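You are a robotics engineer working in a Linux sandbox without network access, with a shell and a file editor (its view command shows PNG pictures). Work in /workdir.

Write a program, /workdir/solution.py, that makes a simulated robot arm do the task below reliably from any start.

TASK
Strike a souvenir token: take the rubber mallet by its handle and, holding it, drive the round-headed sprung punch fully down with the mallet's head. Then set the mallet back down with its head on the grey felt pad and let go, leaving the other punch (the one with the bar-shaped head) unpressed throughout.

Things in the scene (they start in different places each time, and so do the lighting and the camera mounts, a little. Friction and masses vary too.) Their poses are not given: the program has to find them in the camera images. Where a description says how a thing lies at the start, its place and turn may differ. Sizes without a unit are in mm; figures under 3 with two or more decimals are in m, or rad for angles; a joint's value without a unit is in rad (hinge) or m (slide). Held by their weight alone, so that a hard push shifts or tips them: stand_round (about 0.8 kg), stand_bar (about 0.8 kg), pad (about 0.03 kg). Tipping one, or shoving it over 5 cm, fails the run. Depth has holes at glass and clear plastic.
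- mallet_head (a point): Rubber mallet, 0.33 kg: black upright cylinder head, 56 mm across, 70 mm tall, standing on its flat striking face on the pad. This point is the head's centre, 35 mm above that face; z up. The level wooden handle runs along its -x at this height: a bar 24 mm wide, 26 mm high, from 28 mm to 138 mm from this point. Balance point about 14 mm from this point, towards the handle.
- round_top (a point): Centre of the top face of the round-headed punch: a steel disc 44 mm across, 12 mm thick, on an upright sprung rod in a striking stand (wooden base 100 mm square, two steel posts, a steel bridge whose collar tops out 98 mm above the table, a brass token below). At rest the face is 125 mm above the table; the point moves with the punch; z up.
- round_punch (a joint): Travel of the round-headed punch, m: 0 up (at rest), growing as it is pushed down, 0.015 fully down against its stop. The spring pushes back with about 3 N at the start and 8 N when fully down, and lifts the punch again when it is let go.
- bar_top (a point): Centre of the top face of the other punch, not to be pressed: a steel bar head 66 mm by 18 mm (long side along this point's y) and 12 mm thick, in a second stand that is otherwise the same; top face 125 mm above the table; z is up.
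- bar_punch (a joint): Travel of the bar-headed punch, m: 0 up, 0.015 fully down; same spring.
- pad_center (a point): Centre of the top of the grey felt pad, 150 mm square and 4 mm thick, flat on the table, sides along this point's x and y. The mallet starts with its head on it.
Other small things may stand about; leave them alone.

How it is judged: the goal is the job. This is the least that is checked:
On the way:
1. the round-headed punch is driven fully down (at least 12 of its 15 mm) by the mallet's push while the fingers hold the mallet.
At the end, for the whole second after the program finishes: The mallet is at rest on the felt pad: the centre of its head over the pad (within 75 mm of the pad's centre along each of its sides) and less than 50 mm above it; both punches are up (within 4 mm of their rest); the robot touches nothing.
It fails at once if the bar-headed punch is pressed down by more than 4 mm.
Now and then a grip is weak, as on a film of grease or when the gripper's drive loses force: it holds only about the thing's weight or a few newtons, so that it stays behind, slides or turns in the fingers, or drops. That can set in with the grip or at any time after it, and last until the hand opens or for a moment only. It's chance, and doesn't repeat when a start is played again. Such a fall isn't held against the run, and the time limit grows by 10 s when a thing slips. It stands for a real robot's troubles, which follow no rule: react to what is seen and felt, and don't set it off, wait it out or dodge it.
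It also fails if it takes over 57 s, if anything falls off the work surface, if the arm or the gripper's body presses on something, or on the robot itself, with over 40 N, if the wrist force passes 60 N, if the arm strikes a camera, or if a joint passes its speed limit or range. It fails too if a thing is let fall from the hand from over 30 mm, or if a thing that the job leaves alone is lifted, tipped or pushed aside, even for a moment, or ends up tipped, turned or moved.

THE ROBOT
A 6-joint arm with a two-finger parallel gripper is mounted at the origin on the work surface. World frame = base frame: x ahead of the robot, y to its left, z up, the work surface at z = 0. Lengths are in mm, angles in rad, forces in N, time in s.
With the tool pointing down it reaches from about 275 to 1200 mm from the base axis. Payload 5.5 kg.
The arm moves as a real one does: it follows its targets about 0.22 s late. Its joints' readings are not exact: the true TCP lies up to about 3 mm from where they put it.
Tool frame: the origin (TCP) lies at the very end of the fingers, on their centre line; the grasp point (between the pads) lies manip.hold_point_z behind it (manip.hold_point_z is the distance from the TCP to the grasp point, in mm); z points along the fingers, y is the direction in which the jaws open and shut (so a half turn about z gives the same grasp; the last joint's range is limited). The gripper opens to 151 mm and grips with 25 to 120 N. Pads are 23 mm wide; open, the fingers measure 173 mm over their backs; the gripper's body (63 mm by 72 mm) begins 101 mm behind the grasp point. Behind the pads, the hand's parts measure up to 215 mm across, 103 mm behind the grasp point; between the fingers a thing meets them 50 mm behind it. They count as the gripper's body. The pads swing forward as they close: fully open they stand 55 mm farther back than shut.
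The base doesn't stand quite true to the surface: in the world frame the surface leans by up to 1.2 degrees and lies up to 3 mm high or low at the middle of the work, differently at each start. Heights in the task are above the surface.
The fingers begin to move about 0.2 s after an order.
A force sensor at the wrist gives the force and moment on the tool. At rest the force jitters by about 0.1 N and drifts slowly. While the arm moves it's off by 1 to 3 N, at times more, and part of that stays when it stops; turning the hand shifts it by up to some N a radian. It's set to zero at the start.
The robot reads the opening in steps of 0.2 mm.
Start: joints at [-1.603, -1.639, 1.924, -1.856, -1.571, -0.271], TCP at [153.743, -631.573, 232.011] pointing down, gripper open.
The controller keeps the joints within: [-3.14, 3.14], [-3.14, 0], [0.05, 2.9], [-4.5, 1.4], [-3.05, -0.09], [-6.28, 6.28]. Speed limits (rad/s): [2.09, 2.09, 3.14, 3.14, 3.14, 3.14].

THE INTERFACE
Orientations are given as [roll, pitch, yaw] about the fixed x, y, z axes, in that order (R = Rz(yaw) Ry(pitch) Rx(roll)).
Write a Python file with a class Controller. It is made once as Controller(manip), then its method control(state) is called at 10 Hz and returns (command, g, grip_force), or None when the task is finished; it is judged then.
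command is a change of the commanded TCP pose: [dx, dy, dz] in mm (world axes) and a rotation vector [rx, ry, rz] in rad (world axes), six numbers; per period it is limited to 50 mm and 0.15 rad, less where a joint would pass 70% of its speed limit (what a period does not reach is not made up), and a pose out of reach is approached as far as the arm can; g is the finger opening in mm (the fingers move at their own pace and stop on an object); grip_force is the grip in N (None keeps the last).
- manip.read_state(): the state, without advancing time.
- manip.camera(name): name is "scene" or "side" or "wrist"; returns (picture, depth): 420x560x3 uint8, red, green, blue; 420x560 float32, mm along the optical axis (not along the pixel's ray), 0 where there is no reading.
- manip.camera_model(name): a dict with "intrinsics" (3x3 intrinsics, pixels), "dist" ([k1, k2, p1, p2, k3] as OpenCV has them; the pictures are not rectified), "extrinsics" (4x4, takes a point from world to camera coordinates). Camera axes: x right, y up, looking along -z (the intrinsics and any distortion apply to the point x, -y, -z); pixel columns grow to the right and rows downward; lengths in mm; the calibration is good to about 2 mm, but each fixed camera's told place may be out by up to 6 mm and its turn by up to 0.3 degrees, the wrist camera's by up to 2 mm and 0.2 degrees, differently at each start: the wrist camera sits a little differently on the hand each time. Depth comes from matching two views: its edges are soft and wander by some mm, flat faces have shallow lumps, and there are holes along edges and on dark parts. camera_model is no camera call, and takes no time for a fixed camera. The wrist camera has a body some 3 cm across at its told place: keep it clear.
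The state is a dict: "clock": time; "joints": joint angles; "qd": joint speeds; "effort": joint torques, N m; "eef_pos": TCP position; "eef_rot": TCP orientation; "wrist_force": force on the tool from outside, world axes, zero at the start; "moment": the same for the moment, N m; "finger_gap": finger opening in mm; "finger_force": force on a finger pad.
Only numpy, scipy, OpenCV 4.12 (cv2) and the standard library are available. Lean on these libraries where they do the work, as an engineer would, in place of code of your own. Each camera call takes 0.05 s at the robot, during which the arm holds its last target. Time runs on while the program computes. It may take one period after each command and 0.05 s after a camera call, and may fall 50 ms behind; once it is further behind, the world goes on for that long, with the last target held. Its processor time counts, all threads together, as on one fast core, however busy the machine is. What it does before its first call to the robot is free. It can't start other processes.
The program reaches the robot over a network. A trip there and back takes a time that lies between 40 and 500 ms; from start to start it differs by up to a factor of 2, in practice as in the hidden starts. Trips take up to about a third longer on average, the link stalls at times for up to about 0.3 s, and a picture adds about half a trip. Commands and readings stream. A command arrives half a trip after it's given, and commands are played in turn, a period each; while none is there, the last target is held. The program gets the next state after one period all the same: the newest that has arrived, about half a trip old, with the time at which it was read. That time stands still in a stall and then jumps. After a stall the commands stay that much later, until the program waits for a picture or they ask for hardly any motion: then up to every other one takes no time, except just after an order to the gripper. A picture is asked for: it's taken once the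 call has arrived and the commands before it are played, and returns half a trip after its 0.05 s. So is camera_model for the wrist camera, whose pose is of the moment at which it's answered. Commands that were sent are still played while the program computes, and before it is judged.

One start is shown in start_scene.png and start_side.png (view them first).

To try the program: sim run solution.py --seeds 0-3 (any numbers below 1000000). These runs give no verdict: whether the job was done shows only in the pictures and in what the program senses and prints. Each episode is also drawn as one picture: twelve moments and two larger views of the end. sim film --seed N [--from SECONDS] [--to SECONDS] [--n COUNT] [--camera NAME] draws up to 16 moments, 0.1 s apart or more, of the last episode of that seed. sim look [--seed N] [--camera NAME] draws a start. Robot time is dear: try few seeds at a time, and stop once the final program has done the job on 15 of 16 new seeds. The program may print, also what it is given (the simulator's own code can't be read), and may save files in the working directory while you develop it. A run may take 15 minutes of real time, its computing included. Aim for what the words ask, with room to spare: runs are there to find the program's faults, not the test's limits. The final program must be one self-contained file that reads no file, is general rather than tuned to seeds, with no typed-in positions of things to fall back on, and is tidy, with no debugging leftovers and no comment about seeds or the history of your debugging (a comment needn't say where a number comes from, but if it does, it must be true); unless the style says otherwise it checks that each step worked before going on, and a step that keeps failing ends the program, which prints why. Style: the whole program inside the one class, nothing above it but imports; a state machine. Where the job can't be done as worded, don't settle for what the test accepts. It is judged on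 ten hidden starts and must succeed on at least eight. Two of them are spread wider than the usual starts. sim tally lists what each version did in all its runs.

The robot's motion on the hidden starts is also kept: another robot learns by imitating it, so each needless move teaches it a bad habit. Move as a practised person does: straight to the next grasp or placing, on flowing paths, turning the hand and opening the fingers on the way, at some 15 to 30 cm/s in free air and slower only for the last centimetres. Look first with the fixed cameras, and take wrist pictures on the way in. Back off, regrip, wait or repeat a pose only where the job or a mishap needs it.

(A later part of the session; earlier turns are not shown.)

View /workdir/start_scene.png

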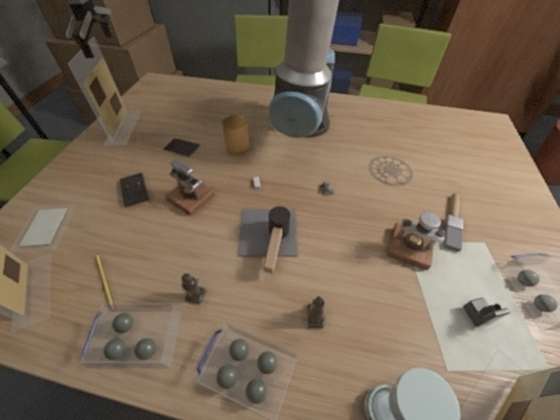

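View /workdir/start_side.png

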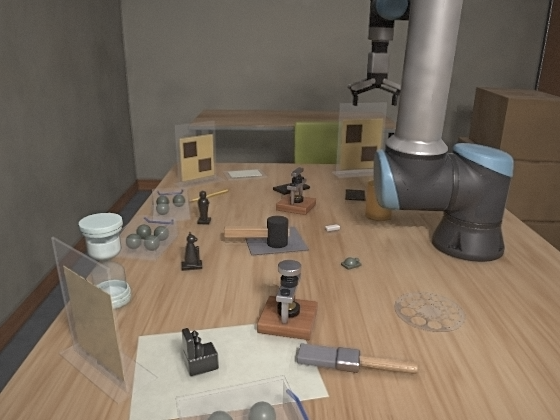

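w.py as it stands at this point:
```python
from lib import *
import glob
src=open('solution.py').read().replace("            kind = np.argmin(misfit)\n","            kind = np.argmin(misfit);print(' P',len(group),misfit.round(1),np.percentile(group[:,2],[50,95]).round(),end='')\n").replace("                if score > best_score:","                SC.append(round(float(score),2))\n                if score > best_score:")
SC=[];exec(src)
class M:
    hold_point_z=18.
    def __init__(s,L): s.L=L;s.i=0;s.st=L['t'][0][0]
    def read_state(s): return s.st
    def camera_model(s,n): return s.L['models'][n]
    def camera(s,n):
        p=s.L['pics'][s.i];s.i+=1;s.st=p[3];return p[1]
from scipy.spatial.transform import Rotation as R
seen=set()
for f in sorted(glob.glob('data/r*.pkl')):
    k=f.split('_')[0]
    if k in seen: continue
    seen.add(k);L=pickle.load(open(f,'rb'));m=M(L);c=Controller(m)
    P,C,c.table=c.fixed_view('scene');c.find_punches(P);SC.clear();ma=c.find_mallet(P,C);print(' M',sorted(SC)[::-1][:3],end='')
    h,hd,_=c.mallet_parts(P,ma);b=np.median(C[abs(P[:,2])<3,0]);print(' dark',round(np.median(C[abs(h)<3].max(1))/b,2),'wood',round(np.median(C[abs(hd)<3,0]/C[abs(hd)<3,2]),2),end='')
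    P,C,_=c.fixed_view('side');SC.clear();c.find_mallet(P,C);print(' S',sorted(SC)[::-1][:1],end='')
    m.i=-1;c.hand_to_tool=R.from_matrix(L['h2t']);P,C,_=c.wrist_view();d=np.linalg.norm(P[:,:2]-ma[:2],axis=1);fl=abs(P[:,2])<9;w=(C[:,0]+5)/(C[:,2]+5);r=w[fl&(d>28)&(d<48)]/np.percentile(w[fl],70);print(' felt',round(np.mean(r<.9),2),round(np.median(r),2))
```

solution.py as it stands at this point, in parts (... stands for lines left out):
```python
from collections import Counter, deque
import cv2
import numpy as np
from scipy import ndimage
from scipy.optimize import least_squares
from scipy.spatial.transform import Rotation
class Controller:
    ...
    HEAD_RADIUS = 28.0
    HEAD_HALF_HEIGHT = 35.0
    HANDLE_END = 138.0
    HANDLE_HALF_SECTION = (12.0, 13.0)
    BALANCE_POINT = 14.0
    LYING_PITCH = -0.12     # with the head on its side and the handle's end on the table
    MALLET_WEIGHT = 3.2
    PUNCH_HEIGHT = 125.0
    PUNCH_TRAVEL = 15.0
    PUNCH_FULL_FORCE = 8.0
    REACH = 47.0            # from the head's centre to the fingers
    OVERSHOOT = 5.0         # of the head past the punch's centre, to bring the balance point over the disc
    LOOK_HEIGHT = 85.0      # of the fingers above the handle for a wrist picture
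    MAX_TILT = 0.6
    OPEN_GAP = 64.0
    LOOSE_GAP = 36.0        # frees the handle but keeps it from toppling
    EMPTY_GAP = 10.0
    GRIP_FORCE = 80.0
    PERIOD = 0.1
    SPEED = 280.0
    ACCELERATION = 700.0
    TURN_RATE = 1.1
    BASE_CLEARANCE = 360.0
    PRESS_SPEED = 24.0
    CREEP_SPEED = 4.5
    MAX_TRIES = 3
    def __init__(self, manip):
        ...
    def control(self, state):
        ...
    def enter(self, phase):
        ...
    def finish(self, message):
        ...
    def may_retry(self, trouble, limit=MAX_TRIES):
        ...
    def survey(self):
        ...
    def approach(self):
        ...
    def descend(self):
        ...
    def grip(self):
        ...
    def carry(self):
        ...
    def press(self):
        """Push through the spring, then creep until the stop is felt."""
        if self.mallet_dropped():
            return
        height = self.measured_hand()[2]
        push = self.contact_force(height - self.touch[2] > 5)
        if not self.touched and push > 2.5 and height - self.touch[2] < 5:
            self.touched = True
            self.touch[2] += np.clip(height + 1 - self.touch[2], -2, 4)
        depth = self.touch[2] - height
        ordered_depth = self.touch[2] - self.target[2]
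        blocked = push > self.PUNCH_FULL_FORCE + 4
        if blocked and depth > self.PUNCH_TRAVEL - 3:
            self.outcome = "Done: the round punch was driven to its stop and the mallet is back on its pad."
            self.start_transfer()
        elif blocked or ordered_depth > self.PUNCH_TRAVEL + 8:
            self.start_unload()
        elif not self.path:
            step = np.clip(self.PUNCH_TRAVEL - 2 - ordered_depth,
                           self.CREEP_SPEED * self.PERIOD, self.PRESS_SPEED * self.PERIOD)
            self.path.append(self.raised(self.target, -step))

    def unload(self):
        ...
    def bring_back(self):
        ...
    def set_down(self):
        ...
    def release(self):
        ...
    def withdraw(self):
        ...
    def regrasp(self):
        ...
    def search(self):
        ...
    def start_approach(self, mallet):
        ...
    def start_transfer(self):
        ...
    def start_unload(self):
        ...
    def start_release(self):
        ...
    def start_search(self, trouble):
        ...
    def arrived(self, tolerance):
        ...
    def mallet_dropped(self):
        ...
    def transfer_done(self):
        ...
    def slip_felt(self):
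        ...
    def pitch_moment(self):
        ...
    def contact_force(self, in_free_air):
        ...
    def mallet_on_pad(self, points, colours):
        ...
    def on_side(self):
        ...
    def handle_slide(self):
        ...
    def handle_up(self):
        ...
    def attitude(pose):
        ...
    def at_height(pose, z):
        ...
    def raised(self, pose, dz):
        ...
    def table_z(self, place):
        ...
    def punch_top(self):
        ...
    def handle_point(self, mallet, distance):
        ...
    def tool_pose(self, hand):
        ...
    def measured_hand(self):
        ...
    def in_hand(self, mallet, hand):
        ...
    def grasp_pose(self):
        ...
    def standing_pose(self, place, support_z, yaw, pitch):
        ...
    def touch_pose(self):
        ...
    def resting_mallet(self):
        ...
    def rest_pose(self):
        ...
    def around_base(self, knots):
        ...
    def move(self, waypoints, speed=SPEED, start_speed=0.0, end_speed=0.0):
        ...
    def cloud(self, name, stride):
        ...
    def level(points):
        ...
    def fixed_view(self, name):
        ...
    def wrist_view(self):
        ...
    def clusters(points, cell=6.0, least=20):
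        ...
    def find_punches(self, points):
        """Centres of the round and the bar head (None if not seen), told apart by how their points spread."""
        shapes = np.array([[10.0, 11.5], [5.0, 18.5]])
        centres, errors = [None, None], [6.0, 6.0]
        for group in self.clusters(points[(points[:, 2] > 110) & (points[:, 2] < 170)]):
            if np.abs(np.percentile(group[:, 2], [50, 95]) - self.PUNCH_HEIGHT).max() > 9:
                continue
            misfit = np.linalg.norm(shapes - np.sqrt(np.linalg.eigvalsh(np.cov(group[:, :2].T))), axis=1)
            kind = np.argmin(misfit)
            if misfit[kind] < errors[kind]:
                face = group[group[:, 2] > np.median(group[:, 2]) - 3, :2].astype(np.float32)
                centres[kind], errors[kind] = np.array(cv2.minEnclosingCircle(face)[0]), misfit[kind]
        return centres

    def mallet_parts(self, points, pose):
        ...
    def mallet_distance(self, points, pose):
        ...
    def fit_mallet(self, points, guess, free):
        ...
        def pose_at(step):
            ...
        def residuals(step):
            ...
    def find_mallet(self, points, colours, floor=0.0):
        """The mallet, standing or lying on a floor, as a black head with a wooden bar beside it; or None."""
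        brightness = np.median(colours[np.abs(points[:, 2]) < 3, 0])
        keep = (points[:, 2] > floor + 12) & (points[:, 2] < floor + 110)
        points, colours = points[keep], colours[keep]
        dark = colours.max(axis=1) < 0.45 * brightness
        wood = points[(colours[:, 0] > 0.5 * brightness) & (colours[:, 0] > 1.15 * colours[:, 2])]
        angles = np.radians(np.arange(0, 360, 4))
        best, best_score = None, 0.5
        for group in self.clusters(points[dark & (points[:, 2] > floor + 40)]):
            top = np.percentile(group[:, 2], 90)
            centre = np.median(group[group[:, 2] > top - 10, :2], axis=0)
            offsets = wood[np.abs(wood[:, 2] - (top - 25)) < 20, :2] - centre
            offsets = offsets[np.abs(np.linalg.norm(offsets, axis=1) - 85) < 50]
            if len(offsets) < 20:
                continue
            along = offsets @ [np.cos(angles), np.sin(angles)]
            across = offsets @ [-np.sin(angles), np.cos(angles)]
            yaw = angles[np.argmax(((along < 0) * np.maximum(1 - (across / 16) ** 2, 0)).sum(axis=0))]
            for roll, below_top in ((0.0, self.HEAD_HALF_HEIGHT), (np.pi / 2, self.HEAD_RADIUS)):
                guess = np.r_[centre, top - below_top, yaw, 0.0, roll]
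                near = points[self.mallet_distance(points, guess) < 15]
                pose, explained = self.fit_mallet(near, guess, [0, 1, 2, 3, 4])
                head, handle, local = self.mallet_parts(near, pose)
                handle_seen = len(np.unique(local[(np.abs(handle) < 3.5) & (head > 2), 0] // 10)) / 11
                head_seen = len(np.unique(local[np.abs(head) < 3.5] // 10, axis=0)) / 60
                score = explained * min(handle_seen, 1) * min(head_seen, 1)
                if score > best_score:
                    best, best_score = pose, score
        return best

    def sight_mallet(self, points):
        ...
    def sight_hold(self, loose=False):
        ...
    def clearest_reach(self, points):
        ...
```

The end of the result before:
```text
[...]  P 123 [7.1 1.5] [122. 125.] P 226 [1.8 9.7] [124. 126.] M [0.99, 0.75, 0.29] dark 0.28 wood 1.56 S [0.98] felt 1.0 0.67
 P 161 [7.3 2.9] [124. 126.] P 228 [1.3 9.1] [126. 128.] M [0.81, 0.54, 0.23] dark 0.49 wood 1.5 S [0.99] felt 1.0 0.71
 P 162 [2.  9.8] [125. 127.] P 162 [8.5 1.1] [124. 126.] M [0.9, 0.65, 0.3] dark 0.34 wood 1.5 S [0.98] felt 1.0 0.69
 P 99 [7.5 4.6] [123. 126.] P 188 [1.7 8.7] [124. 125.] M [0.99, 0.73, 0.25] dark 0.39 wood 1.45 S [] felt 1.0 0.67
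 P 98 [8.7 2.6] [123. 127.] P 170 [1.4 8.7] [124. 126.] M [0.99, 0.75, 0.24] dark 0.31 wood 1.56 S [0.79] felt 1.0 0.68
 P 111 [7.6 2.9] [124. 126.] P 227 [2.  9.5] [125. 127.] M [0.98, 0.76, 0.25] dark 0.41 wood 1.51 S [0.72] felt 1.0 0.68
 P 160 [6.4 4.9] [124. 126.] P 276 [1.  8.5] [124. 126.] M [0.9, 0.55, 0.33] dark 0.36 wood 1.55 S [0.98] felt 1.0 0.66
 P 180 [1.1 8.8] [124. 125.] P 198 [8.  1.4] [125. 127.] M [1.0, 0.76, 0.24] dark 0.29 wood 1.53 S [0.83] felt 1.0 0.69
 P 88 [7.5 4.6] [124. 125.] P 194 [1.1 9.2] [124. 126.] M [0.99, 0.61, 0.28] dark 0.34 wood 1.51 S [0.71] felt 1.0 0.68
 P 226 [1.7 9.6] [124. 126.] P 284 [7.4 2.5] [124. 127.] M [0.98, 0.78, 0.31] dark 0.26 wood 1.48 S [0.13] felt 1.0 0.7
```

```bash
cd /workdir; python - <<'E'
s=open('solution.py').read()
def rep(a,b,n=1):
    global s
    assert s.count(a)==n,(a,s.count(a))
    s=s.replace(a,b)
rep('''        dark = colours.max(axis=1) < 0.45 * brightness
        wood = points[(colours[:, 0] > 0.5 * brightness) & (colours[:, 0] > 1.15 * colours[:, 2])]
''','''        wooden = (colours[:, 0] > 0.45 * brightness) & (colours[:, 0] > 1.22 * colours[:, 2])
        dark = ~wooden & (colours.max(axis=1) < 0.7 * brightness)
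        wood = points[wooden]
''')
rep('''            misfit = np.linalg.norm(shapes - np.sqrt(np.linalg.eigvalsh(np.cov(group[:, :2].T))), axis=1)
''','''            face = group[group[:, 2] > np.median(group[:, 2]) - 3, :2].astype(np.float32)
            spread = np.ptp(np.percentile(face @ np.linalg.eigh(np.cov(face.T))[1], [15, 85], axis=0), axis=0)
            misfit = np.linalg.norm(np.log((spread + 1) / shapes), axis=1)
''')
rep('''                face = group[group[:, 2] > np.median(group[:, 2]) - 3, :2].astype(np.float32)
                centres''','''                centres''')
rep("[[10.0, 11.5], [5.0, 18.5]])","[[25.0, 28.0], [13.0, 46.0]])     # width and length of the middle 70% of a face")
rep("[6.0, 6.0]","[0.5, 0.7]")
open('solution.py','w').write(s)
E
sed -i 's/misfit.round(1),np.percentile(group\[:,2\],\[50,95\]).round()/misfit.round(2),spread.round()/' w.py; python w.py
```

```text
 P 75 [1.25 0.54] [ 7. 40.] P 199 [0.23 0.83] [20. 23.] M [0.99, 0.76, 0.25] dark 0.26 wood 1.6 S [0.65] felt 1.0 0.68
 P 148 [0.18 0.84] [21. 23.] P 178 [0.95 0.25] [ 9. 40.] M [0.98, 0.75, 0.23] dark 0.24 wood 1.66 S [0.15] felt 1.0 0.67
 P 223 [0.23 0.84] [20. 23.] P 150 [1.06 0.28] [ 9. 46.] M [0.99, 0.58, 0.3] dark 0.34 wood 1.58 S [0.98] felt 1.0 0.69
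 P 128 [0.23 0.85] [21. 22.] P 245 [0.97 0.21] [10. 43.] M [0.99, 0.81, 0.27] dark 0.29 wood 1.51 S [0.13] felt 1.0 0.74
 P 169 [0.27 0.87] [20. 22.] P 140 [1.01 0.29] [ 9. 40.] M [0.89, 0.7, 0.22] dark 0.25 wood 1.5 S [0.14] felt 1.0 0.69
 P 240 [0.13 0.78] [21. 25.] P 170 [1.03 0.31] [ 9. 41.] M [0.99, 0.75, 0.26] dark 0.27 wood 1.45 S [0.2] felt 1.0 0.72
 P 230 [0.21 0.82] [21. 23.] P 251 [0.93 0.16] [10. 43.] M [0.98, 0.8, 0.32] dark 0.25 wood 1.58 S [0.14] felt 1.0 0.71
 P 210 [0.23 0.8 ] [20. 23.] P 166 [1.02 0.31] [ 9. 40.] M [0.94, 0.64, 0.25] dark 0.4 wood 1.47 S [0.92] felt 1.0 0.7
 P 123 [1.1  0.39] [ 8. 41.] P 226 [0.2  0.88] [22. 22.] M [0.99, 0.75, 0.29] dark 0.28 wood 1.56 S [0.98] felt 1.0 0.67
 P 161 [0.97 0.28] [ 9. 39.] P 228 [0.2  0.75] [20. 25.] M [0.9, 0.72, 0.25] dark 0.49 wood 1.5 S [0.99] felt 1.0 0.71
 P 162 [0.24 0.84] [20. 22.] P 162 [1.05 0.32] [ 9. 42.] M [0.9, 0.65, 0.22] dark 0.34 wood 1.5 S [0.98] felt 1.0 0.69
 P 99 [1.26 0.6 ] [ 6. 37.] P 188 [0.24 0.75] [19. 24.] M [0.99, 0.71, 0.3] dark 0.39 wood 1.45 S [] felt 1.0 0.67
 P 98 [1.22 0.51] [ 7. 40.] P 170 [0.28 0.85] [20. 22.] M [0.99, 0.75, 0.24] dark 0.31 wood 1.56 S [0.79] felt 1.0 0.68
 P 111 [1.06 0.4 ] [ 8. 37.] P 227 [0.23 0.86] [21. 22.] M [0.98, 0.76, 0.25] dark 0.41 wood 1.51 S [0.72] felt 1.0 0.68
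 P 160 [1.02 0.39] [ 8. 36.] P 276 [0.17 0.83] [21. 24.] M [0.9, 0.55, 0.34] dark 0.36 wood 1.55 S [0.98] felt 1.0 0.66
 P 180 [0.19 0.85] [21. 23.] P 198 [0.98 0.23] [ 9. 42.] M [1.0, 0.76, 0.24] dark 0.29 wood 1.53 S [0.83] felt 1.0 0.69
 P 88 [1.19 0.56] [ 7. 35.] P 194 [0.21 0.89] [22. 22.] M [0.99, 0.61, 0.22] dark 0.34 wood 1.51 S [0.71] felt 1.0 0.68
 P 226 [0.2  0.88] [22. 22.] P 284 [0.99 0.26] [ 9. 41.] M [0.98, 0.78, 0.26] dark 0.26 wood 1.48 S [0.13] felt 1.0 0.7
```

```bash
cd /workdir; python - <<'E'
s=open('solution.py').read()
s=s.replace("[[25.0, 28.0], [13.0, 46.0]]","[[22.0, 24.0], [9.5, 41.0]]")
s=s.replace('''"Done: the round punch was driven to its stop and the mallet is back on its pad."''','''f"Done: the round punch went {depth:.0f} mm down to its stop; the mallet is back on its pad."''')
open('solution.py','w').write(s)
E
python w.py | cut -c1-70 | tail -7; sed -n 20,345p solution.py; sim run solution.py --seeds 100-107 | grep -v drawn
```

```text
 P 99 [1.18 0.26] [ 6. 37.] P 188 [0.1 0.9] [19. 24.] M [0.99, 0.71, 0
 P 98 [1.16 0.19] [ 7. 40.] P 170 [0.08 0.98] [20. 22.] M [0.99, 0.75,
 P 111 [1.   0.08] [ 8. 37.] P 227 [0.04 1.02] [21. 22.] M [0.98, 0.76
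 P 160 [0.96 0.1 ] [ 8. 36.] P 276 [0.03 1.  ] [21. 24.] M [0.9, 0.55,
 P 180 [0.02 1.01] [21. 23.] P 198 [0.96 0.1 ] [ 9. 42.] M [1.0, 0.76,
 P 88 [1.11 0.22] [ 7. 35.] P 194 [0.06 1.05] [22. 22.] M [0.99, 0.61,
 P 226 [0.04 1.03] [22. 22.] P 284 [0.95 0.08] [ 9. 41.] M [0.98, 0.78
    Units are mm, rad, N and s.
    """

    HEAD_RADIUS = 28.0
    HEAD_HALF_HEIGHT = 35.0
    HANDLE_END = 138.0
    HANDLE_HALF_SECTION = (12.0, 13.0)
    BALANCE_POINT = 14.0
    LYING_PITCH = -0.12     # with the head on its side and the handle's end on the table
    MALLET_WEIGHT = 3.2
    PUNCH_HEIGHT = 125.0
    PUNCH_TRAVEL = 15.0
    PUNCH_FULL_FORCE = 8.0

    REACH = 47.0            # from the head's centre to the fingers
    OVERSHOOT = 5.0         # of the head past the punch's centre, to bring the balance point over the disc
    LOOK_HEIGHT = 85.0      # of the fingers above the handle for a wrist picture
    MAX_TILT = 0.6
    OPEN_GAP = 64.0
    LOOSE_GAP = 36.0        # frees the handle but keeps it from toppling
    EMPTY_GAP = 10.0
    GRIP_FORCE = 80.0

    PERIOD = 0.1
    SPEED = 280.0
    ACCELERATION = 700.0
    TURN_RATE = 1.1
    BASE_CLEARANCE = 360.0
    PRESS_SPEED = 24.0
    CREEP_SPEED = 4.5
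    MAX_TRIES = 3

    def __init__(self, manip):
        self.manip = manip
        self.state = manip.read_state()
        self.phase = self.survey
        self.tries = Counter()
        self.outcome = None                 # set once there is no more pressing to do

        self.hand_to_tool = Rotation.from_euler("x", np.pi)
        self.target = self.measured_hand()
        self.path = deque()
        self.idle = 0.0                     # time spent in this state with no motion queued
        self.gap = self.state["finger_gap"]

        self.models = {name: manip.camera_model(name) for name in ("scene", "side", "wrist")}
        self.wrist_origin = self.target[:3].copy(), self.tool_pose(self.target)[1]
        self.table = None                   # z = a x + b y + c
        self.round = self.bar = None        # centres of the punches
        self.surveyed = None                # the head's place as the scene camera first saw it
        self.mallet = None                  # mallet pose in the world
        self.home = None                    # mallet pose on the pad
        self.held = None                    # mallet pose in the hand
        self.reach = self.REACH
        self.empty_moment = self.grip_height = 0.0
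        self.held_gap = None                # finger gap of a hold that is being watched
        self.touch = None                   # hand pose at which the head meets the punch
        self.free_forces = deque(maxlen=5)
        self.touched = False

    def control(self, state):
        if state["clock"] >= self.state["clock"]:
            self.state = state
        self.phase()
        if self.phase is None:
            return None
        position, rotation = self.tool_pose(self.target)
        if self.path:
            self.target, self.idle = self.path.popleft(), 0.0
        else:
            self.idle += self.PERIOD
        next_position, next_rotation = self.tool_pose(self.target)
        command = np.r_[next_position - position, (next_rotation * rotation.inv()).as_rotvec()]
        return command, self.gap, self.GRIP_FORCE

    def enter(self, phase):
        self.phase, self.idle = phase, 0.0

    def finish(self, message):
        print(message)
        self.phase = None

    def may_retry(self, trouble, limit=MAX_TRIES):
        """Count a failed step, and end the program if it keeps failing."""
        self.tries[trouble] += 1
        if self.tries[trouble] > limit:
            self.finish(f"Giving up: {trouble}.")
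            return False
        print(f"Trying again: {trouble}.")
        return True

    # ------------------------------------------------------------------ states

    def survey(self):
        """Find the table, the punches and the mallet with the fixed cameras."""
        points, colours, scene_table = self.fixed_view("scene")
        self.round, self.bar = self.find_punches(points)
        mallet = self.find_mallet(points, colours)
        points, colours, side_table = self.fixed_view("side")
        if mallet is None:
            mallet = self.find_mallet(points, colours)
        if mallet is None or self.round is None or self.bar is None:
            self.may_retry("the mallet and the two punches are not all in view")
            return
        self.table = (scene_table + side_table) / 2
        self.surveyed = mallet[:2]
        self.start_approach(mallet)

    def approach(self):
        """Travel to the handle, and correct the aim with a wrist picture on the way down."""
        if len(self.path) * self.PERIOD < 1.1:
            self.gap = self.OPEN_GAP
        if self.path:
            return
        aim = self.grasp_pose()
        points, colours, _ = self.wrist_view()
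        if not self.sight_mallet(points):
            self.start_search("the mallet is not where it was seen")
        elif np.linalg.norm(self.grasp_pose()[:2] - aim[:2]) > 15:
            self.may_retry("two pictures disagree on where the handle is")
        elif self.outcome and self.mallet_on_pad(points, colours):
            self.finish(self.outcome)
        else:
            self.reach = self.clearest_reach(points)
            grasp = self.grasp_pose()
            self.move([self.raised(grasp, 50), grasp], speed=170, start_speed=70)
            self.enter(self.descend)

    def descend(self):
        """Close the fingers as the hand arrives."""
        if self.arrived(28):
            self.gap = 0.0
            self.held = self.in_hand(self.mallet, self.target)
            self.enter(self.grip)

    def grip(self):
        """Feel and see that the handle is held."""
        gap = self.state["finger_gap"]
        if gap > self.OPEN_GAP - 10:
            self.empty_moment, self.grip_height = self.pitch_moment(), self.target[2]
        if gap < self.EMPTY_GAP:
            self.start_search("the fingers missed the handle")
        elif gap < 32 and self.state["finger_force"] > self.GRIP_FORCE / 2:
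            if self.sight_hold() is None:
                self.start_search("the mallet is not seen in the hand")
                return
            if self.home is None:
                self.home = self.mallet.copy()
                camera_error = self.home[:2] - self.surveyed
                self.round, self.bar = self.round + camera_error, self.bar + camera_error
            self.start_transfer()
        elif self.idle > 1.5 and self.may_retry("the fingers do not grip firmly"):
            self.start_release()

    def carry(self):
        """Take the mallet to the punch; go down only if it still sits in the hand as planned."""
        if not self.transfer_done():
            return
        self.touch = self.touch_pose()
        self.move([self.at_height(self.touch, self.target[2]), self.raised(self.touch, 6)],
                  speed=150, start_speed=90, end_speed=self.PRESS_SPEED)
        self.free_forces.extend([self.state["wrist_force"][2]] * 5)
        self.touched = False
        self.enter(self.press)

    def press(self):
        """Push through the spring, then creep until the stop is felt."""
        if self.mallet_dropped():
            return
        height = self.measured_hand()[2]
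        push = self.contact_force(height - self.touch[2] > 5)
        if not self.touched and push > 2.5 and height - self.touch[2] < 5:
            self.touched = True
            self.touch[2] += np.clip(height + 1 - self.touch[2], -2, 4)
        depth = self.touch[2] - height
        ordered_depth = self.touch[2] - self.target[2]
        blocked = push > self.PUNCH_FULL_FORCE + 4
        if blocked and depth > self.PUNCH_TRAVEL - 3:
            self.outcome = f"Done: the round punch went {depth:.0f} mm down to its stop; the mallet is back on its pad."
            self.start_transfer()
        elif blocked or ordered_depth > self.PUNCH_TRAVEL + 8:
            self.start_unload()
        elif not self.path:
            step = np.clip(self.PUNCH_TRAVEL - 2 - ordered_depth,
                           self.CREEP_SPEED * self.PERIOD, self.PRESS_SPEED * self.PERIOD)
            self.path.append(self.raised(self.target, -step))

    def unload(self):
        """After a failed press: take a fresh grip right here if the mallet stands safely on the punch."""
        if not self.arrived(1.5):
            return
        if self.sight_hold() is None:
            self.start_search("the mallet is not seen in the hand")
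            return
        off_centre = np.linalg.norm(self.handle_point(self.mallet, self.BALANCE_POINT)[:2] - self.round)
        air = self.mallet[2] - self.HEAD_HALF_HEIGHT - self.punch_top()
        if off_centre < 15 and air < 8 and abs(self.mallet[4]) < 0.2 and not self.on_side():
            self.start_release()
        else:
            self.start_transfer()

    def bring_back(self):
        """Take the mallet to the pad; go down only if it still sits in the hand as planned."""
        if not self.transfer_done():
            return
        rest = self.rest_pose()
        self.move([self.raised(rest, 4)], speed=140, start_speed=70, end_speed=10)
        self.move([self.raised(rest, -0.7)], speed=10)
        self.free_forces.extend([self.state["wrist_force"][2]] * 5)
        self.enter(self.set_down)

    def set_down(self):
        """Land the head gently, stopping when the pad takes its weight."""
        if self.mallet_dropped():
            return
        height = self.measured_hand()[2]
        air = height - self.rest_pose()[2]
        if self.contact_force(air > 6) > (self.MALLET_WEIGHT if air < 6 else 10):
            self.path = deque([self.at_height(self.target, height)])
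            self.start_release()
        elif self.arrived(2.5):
            self.start_release()

    def release(self):
        """Once the fingers are off the handle, leave or take a fresh grip."""
        if self.state["finger_gap"] < self.LOOSE_GAP - 3:
            if self.idle > 2.5:
                self.finish("Giving up: the fingers do not open.")
        elif self.outcome and not self.handle_up():
            self.move([self.raised(self.target, self.LOOK_HEIGHT)])
            self.enter(self.withdraw)
        else:
            self.enter(self.regrasp)

    def withdraw(self):
        """Rise clear, and see that the mallet stayed on the pad."""
        if self.path:
            return
        points, colours, _ = self.wrist_view()
        self.mallet = self.resting_mallet()
        if self.sight_mallet(points) and self.mallet_on_pad(points, colours):
            self.finish(self.outcome)
        else:
            self.start_search("the mallet is not resting on the pad")

    def regrasp(self):
        """See how the mallet has settled between the open fingers, and line up with it again."""
        if self.idle < 0.25:
            return
        if self.sight_hold(loose=True) is None:
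            self.start_search("the mallet fell over when it was let go")
            return
        self.reach = self.REACH + (10 if self.handle_up() else 0)
        self.move([self.grasp_pose()], speed=100)
        self.enter(self.descend)

    def search(self):
        """With the hand out of the way, look for the mallet on the table or left on the punch."""
        if not self.arrived(5):
            return
        for name in ("scene", "wrist", "side"):
            points, colours, _ = self.wrist_view() if name == "wrist" else self.fixed_view(name)
            for floor in (0.0, self.PUNCH_HEIGHT - self.PUNCH_TRAVEL):
                mallet = self.find_mallet(points, colours, floor)
                if mallet is not None:
                    self.start_approach(mallet)
                    return
        self.may_retry("no camera sees the mallet")

    # ------------------------------------------------------------------ transitions

    def start_approach(self, mallet):
        """Head for a mallet whose height is given above the table, the way round that turns the hand less."""
        self.mallet = self.raised(mallet, self.table_z(mallet))
        self.reach = self.REACH
        swing = np.arctan2(mallet[1], mallet[0]) - np.arctan2(self.target[1], self.target[0])
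        if np.cos(mallet[3] - self.target[3] - swing / 2) < 0:
            self.hand_to_tool = Rotation.from_euler("z", np.pi) * self.hand_to_tool
            self.target = np.r_[self.target[:3], self.target[3] + np.pi, -self.target[4]]
        look = self.raised(self.grasp_pose(), self.LOOK_HEIGHT)
        upright = self.raised(look, 45)
        self.move([self.at_height(look, max(self.target[2], upright[2])), upright], end_speed=200)
        self.move([look], start_speed=200, speed=200, end_speed=70)
        self.enter(self.approach)

    def start_transfer(self):
        """Set off with the mallet: to the punch if it is still to be pressed and the hold is good, else to the pad."""
        self.path.clear()
        self.held_gap = self.state["finger_gap"]
        lever = np.linalg.norm(self.held[:3])
        # High enough to clear the punches however the mallet may swing in the fingers.
        height = self.punch_top() + lever + np.hypot(self.HEAD_RADIUS, self.HEAD_HALF_HEIGHT)
        if not self.outcome and abs(self.held[4]) < 0.4 and lever < 85 and abs(self.handle_slide()) < 18:
            look = self.touch_pose()
            way = look[:2] - self.target[:2]
            if np.linalg.norm(way) < 25:
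                height = max(look[2] + 12, self.target[2])
            look[:2] -= way * 35 / max(np.linalg.norm(way), 100)
            self.move([self.at_height(self.target, height), self.at_height(look, height)], end_speed=90)
            self.enter(self.carry)
        else:
            look = self.raised(self.rest_pose(), 70)
            if np.linalg.norm(look[:2] - self.target[:2]) < 60:
                height = max(look[2], self.target[2])
            self.move([self.at_height(self.target, height), self.at_height(look, height), look], end_speed=70)
            self.enter(self.bring_back)

    def start_unload(self):
        """Ease off the punch until the handle is level with a head that stands on it."""
        self.path.clear()
        self.tries["press"] += 1
        print("The punch did not reach its stop.")
        if self.tries["press"] >= self.MAX_TRIES:
            self.outcome = "Giving up: the round punch does not go down to its stop. The mallet is back on its pad."
            self.start_transfer()
        elif self.sight_hold() is None:
            self.start_search("the mallet is not seen in the hand")
        else:
            level = self.punch_top() + self.HEAD_HALF_HEIGHT - self.handle_slide()
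            self.move([self.at_height(self.target, max(level, self.target[2]))], speed=60)
            self.enter(self.unload)

    def start_release(self):
        self.gap = self.LOOSE_GAP if self.handle_up() else self.OPEN_GAP
        self.enter(self.release)

seed 100: ran (15.58 s, 0.12 s of it while the program computed)
  peaks (forces smoothed over 0.04 s; joint_speed as a share of its limit): {'wrist_N': 15.08, 'joint_speed': 0.21}
  printed:
    Done: the round punch went 16 mm down to its stop; the mallet is back on its pad.
seed 101: ran (16.81 s, 0.2 s of it while the program computed)
  peaks (forces smoothed over 0.04 s; joint_speed as a share of its limit): {'wrist_N': 24.81, 'joint_speed': 0.28}
  printed:
    Done: the round punch went 15 mm down to its stop; the mallet is back on its pad.
seed 102: ran (19.25 s, 0.28 s of it while the program computed)
  peaks (forces smoothed over 0.04 s; joint_speed as a share of its limit): {'wrist_N': 29.08, 'joint_speed': 0.31}
  printed:
    Done: the round punch went 16 mm down to its stop; the mallet is back on its pad.
seed 103: ran (15.92 s, 0.29 s of it while the program computed)
  peaks (forces smoothed over 0.04 s; joint_speed as a share of its limit): {'wrist_N': 16.19, 'joint_speed': 0.28}
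  printed:
    Done: the round punch went 16 mm down to its stop; the mallet is back on its pad.
seed 104: ran (17.84 s, 0.33 s of it while the program computed)
  peaks (forces smoothed over 0.04 s; joint_speed as a share of its limit): {'wrist_N': 17.8, 'joint_speed': 0.22}
  printed:
    Done: the round punch went 16 mm down to its stop; the mallet is back on its pad.
seed 105: ran (17.06 s, 0.37 s of it while the program computed)
  peaks (forces smoothed over 0.04 s; joint_speed as a share of its limit): {'wrist_N': 18.59, 'joint_speed': 0.24}
  printed:
    Done: the round punch went 16 mm down to its stop; the mallet is back on its pad.
seed 106: ran (14.88 s, 0.39 s of it while the program computed)
  peaks (forces smoothed over 0.04 s; joint_speed as a share of its limit): {'wrist_N': 15.39, 'joint_speed': 0.24}
  printed:
    Done: the round punch went 13 mm down to its stop; the mallet is back on its pad.
seed 107: ran (16.28 s, 0.23 s of it while the program computed)
  peaks (forces smoothed over 0.04 s; joint_speed as a share of its limit): {'wrist_N': 17.66, 'joint_speed': 0.29}
  printed:
    Done: the round punch went 16 mm down to its stop; the mallet is back on its pad.
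8 run
```

```bash
cd /workdir; sim tally | tail -2; sim run solution.py --seeds 108-115 | grep -v drawn; sim tally | tail -2
python - <<'E'
import cv2,glob,numpy as np
t=[]
for s in range(100,116):
    im=cv2.resize(cv2.imread(sorted(glob.glob(f'pics/film_*_{s}.png'))[-1])[675:,:600],(400,300));cv2.putText(im,str(s),(5,290),0,.8,(0,255,255),2);t.append(im)
cv2.imwrite('a.png',np.vstack([np.hstack(t[i:i+4]) for i in range(0,16,4)]))
E
```

View /workdir/a.png

```text
version 12, ti16.py: 1 runs, on seeds 16; peak wrist force 19 N, highest fall 42 mm, largest shift of a thing to be left alone 0 mm
version 13, solution.py as it stands: 8 runs, on seeds 100-107; peak wrist force 29 N, highest fall 0 mm, largest shift of a thing to be left alone 0 mm
seed 108: ran (18.34 s, 0.24 s of it while the program computed)
  peaks (forces smoothed over 0.04 s; joint_speed as a share of its limit): {'wrist_N': 18.44, 'joint_speed': 0.37}
  printed:
    Done: the round punch went 16 mm down to its stop; the mallet is back on its pad.
seed 109: ran (17.27 s, 0.28 s of it while the program computed)
  peaks (forces smoothed over 0.04 s; joint_speed as a share of its limit): {'wrist_N': 22.02, 'joint_speed': 0.28}
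  printed:
    Done: the round punch went 15 mm down to its stop; the mallet is back on its pad.
seed 110: ran (15.87 s, 0.26 s of it while the program computed)
  peaks (forces smoothed over 0.04 s; joint_speed as a share of its limit): {'wrist_N': 18.58, 'joint_speed': 0.24}
  printed:
    Done: the round punch went 14 mm down to its stop; the mallet is back on its pad.
seed 111: ran (16.76 s, 0.27 s of it while the program computed)
  peaks (forces smoothed over 0.04 s; joint_speed as a share of its limit): {'wrist_N': 16.97, 'joint_speed': 0.28}
  printed:
    Done: the round punch went 14 mm down to its stop; the mallet is back on its pad.
seed 112: ran (23.68 s, 0.72 s of it while the program computed)
  peaks (forces smoothed over 0.04 s; joint_speed as a share of its limit): {'wrist_N': 25.5, 'joint_speed': 0.37}
  printed:
    Trying again: the mallet moves in the fingers.
    Trying again: the mallet slipped out of the fingers.
    Done: the round punch went 15 mm down to its stop; the mallet is back on its pad.
seed 113: ran (18.87 s, 0.15 s of it while the program computed)
  peaks (forces smoothed over 0.04 s; joint_speed as a share of its limit): {'wrist_N': 20.57, 'joint_speed': 0.37}
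  printed:
    Done: the round punch went 15 mm down to its stop; the mallet is back on its pad.
seed 114: ran (17.42 s, 0.33 s of it while the program computed)
  peaks (forces smoothed over 0.04 s; joint_speed as a share of its limit): {'wrist_N': 18.95, 'joint_speed': 0.24}
  printed:
    Done: the round punch went 16 mm down to its stop; the mallet is back on its pad.
seed 115: ran (21.01 s, 0.33 s of it while the program computed)
  peaks (forces smoothed over 0.04 s; joint_speed as a share of its limit): {'wrist_N': 17.53, 'joint_speed': 0.35}
  printed:
    Done: the round punch went 15 mm down to its stop; the mallet is back on its pad.
8 run
version 12, ti16.py: 1 runs, on seeds 16; peak wrist force 19 N, highest fall 42 mm, largest shift of a thing to be left alone 0 mm
version 13, solution.py as it stands: 16 runs, on seeds 100-115; peak wrist force 29 N, highest fall 0 mm, largest shift of a thing to be left alone 0 mm
```

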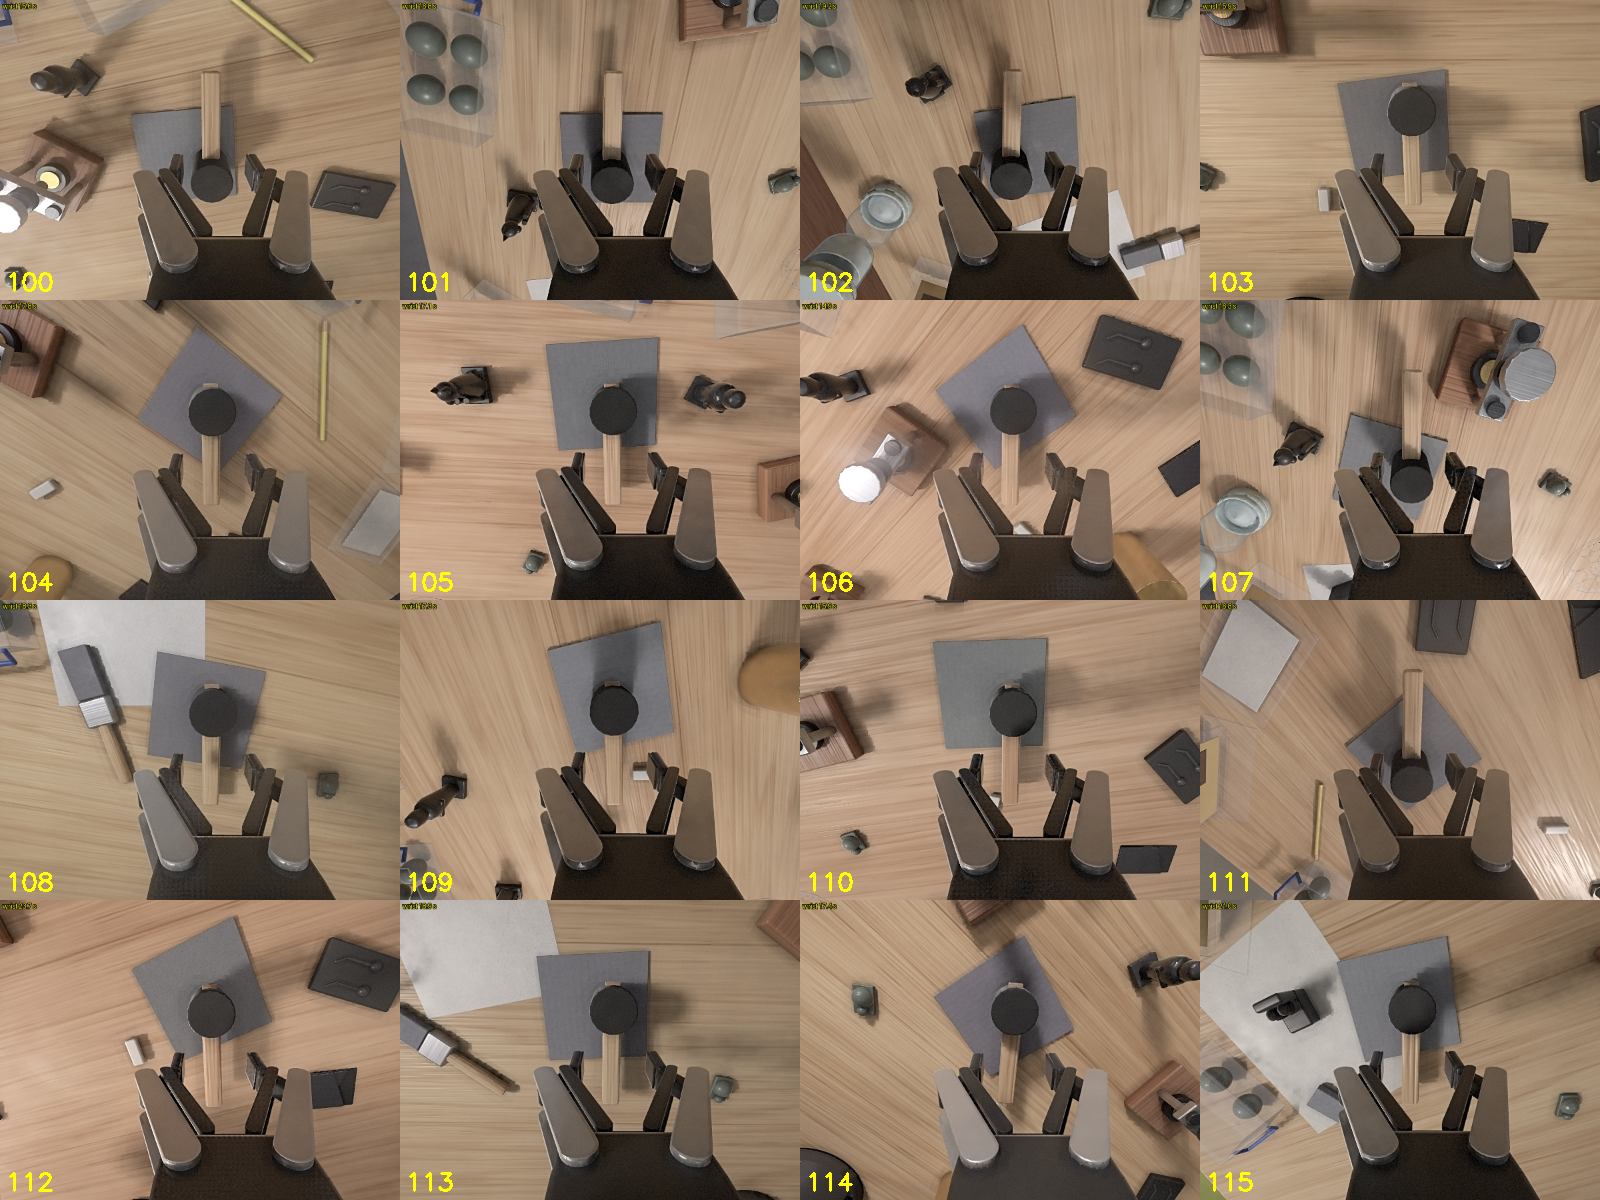

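```bash
cd /workdir; python - <<'E'
import cv2,glob,numpy as np
t=[]
for s in range(100,116):
    im=cv2.imread(sorted(glob.glob(f'pics/film_*_{s}.png'))[-1]);r=[]
    for k in (0,8 if s==112 else 7 if s in(108,113,101,102) else 6):
        r.append(cv2.resize(im[k//4*225+60:k//4*225+190,k%4*300+50:k%4*300+270],None,fx=2.2,fy=2.2,interpolation=cv2.INTER_CUBIC))
    r=np.hstack(r);cv2.putText(r,str(s),(5,25),0,.8,(0,255,255),2);t.append(r)
cv2.imwrite('a.png',np.vstack([np.hstack(t[i:i+2]) for i in range(0,16,2)]))
E
cp pics/film_*_112.png b.png; rm -f t.py ti*.py; python -m pyflakes solution.py 2>&1 | head -3; grep -n "print\|seed\|open(" solution.py
```

View /workdir/a.png

View /workdir/b.png

```text
99:        print(message)
108:        print(f"Trying again: {trouble}.")
331:        print("The punch did not reach its stop.")
```

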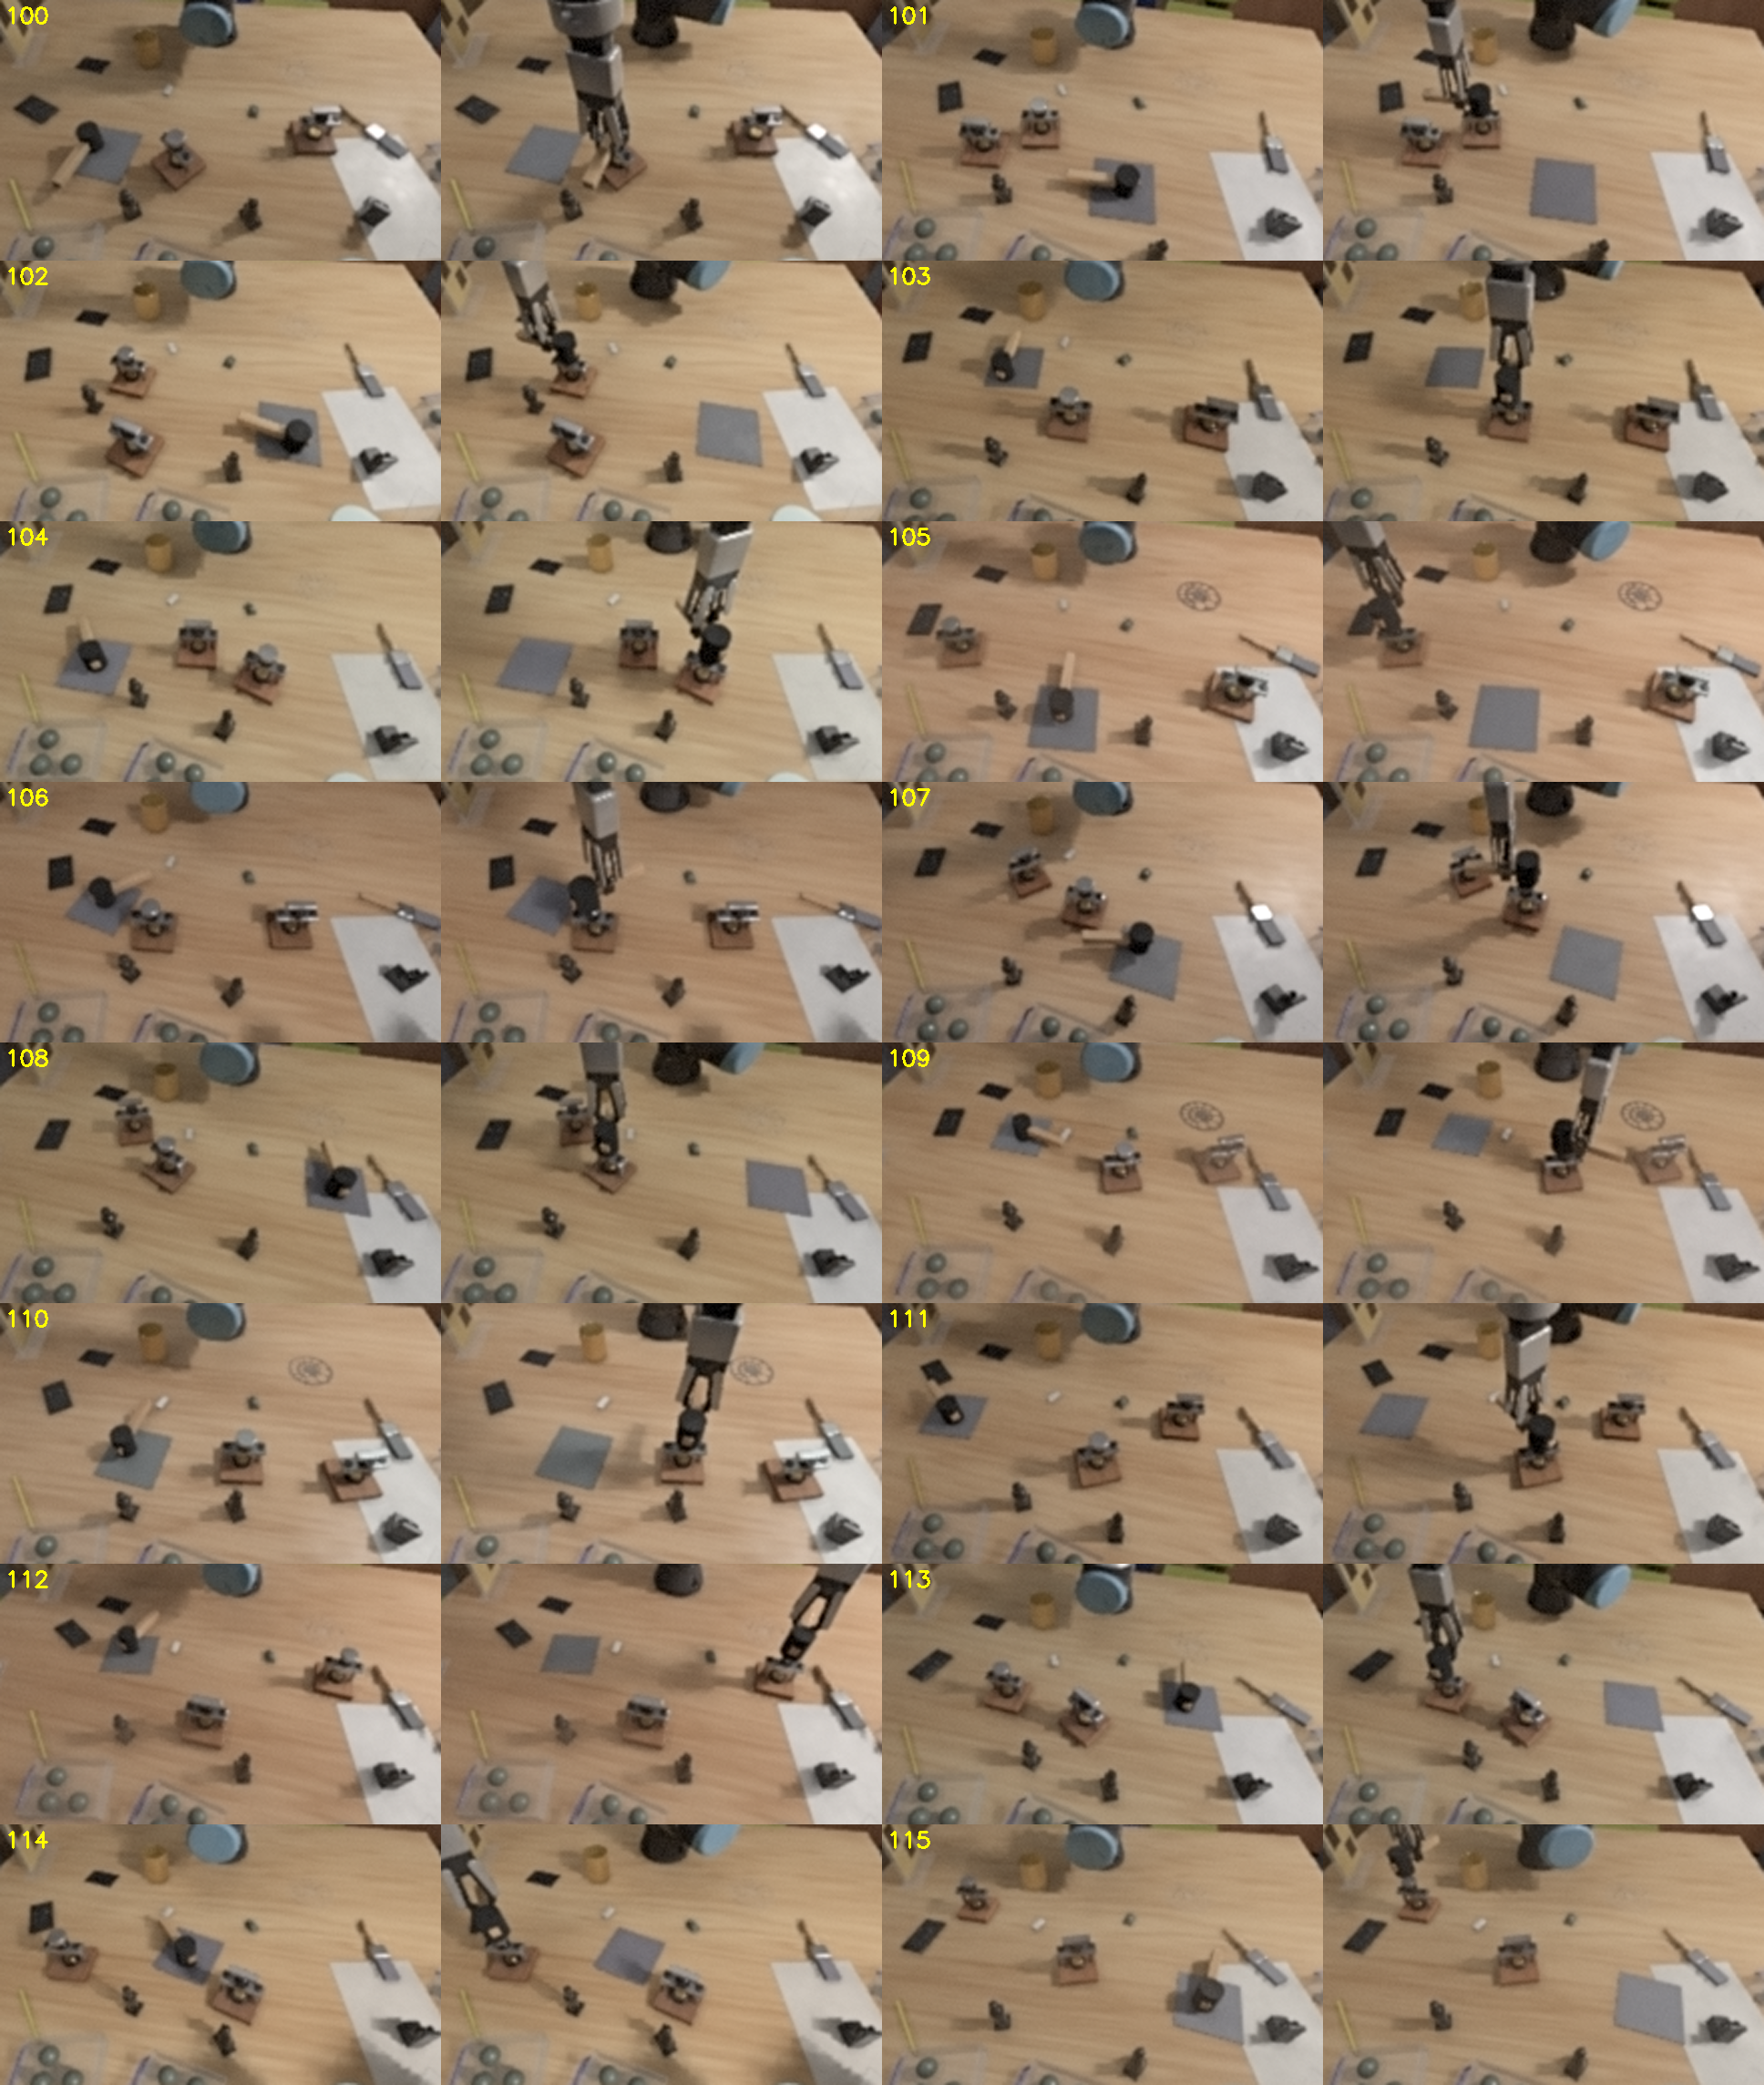

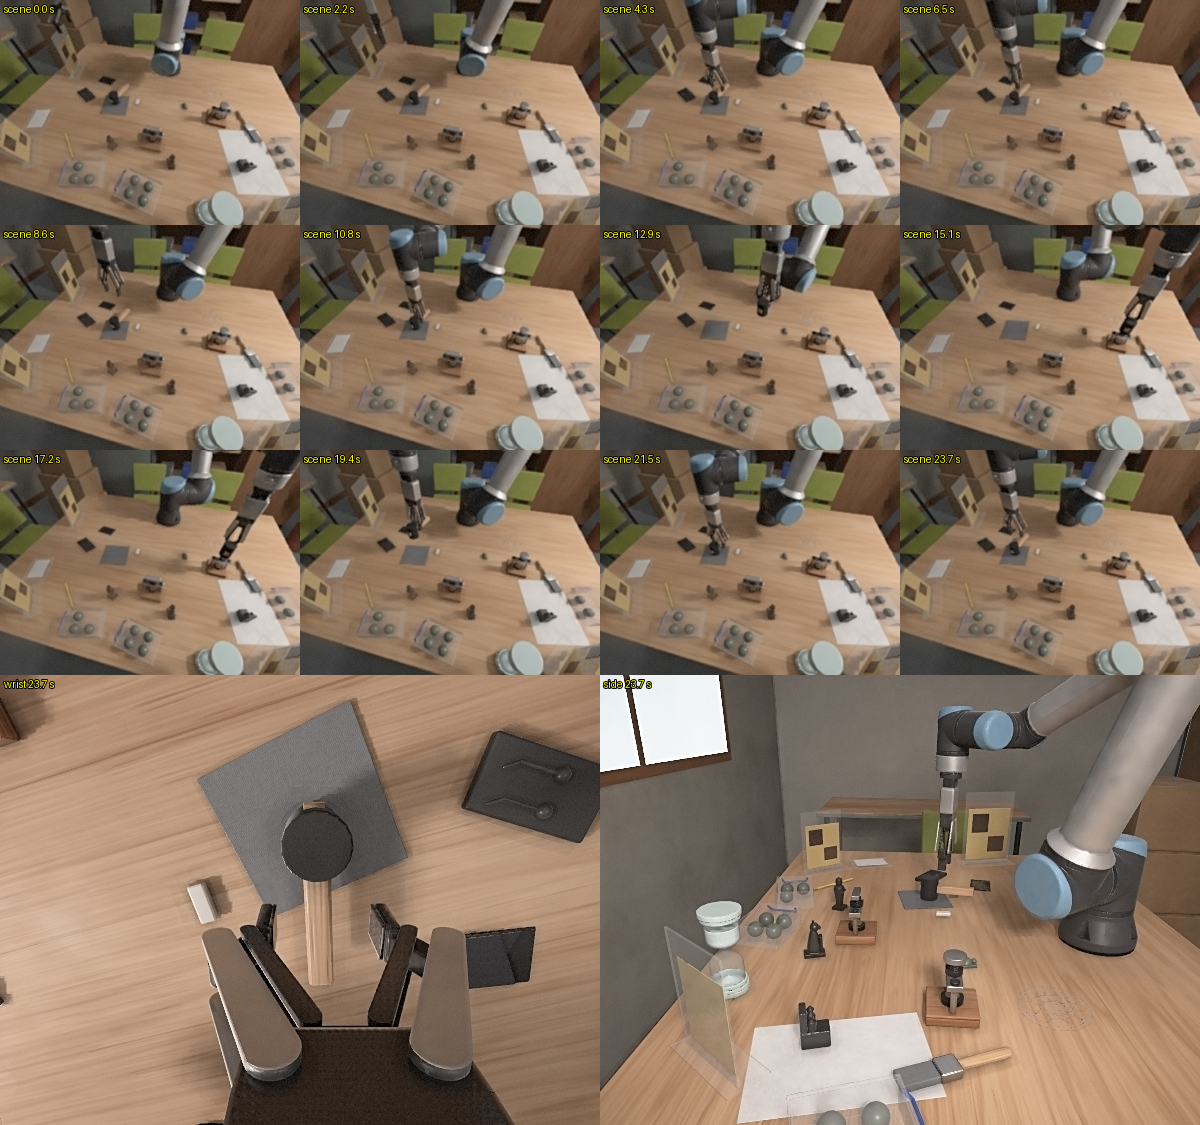

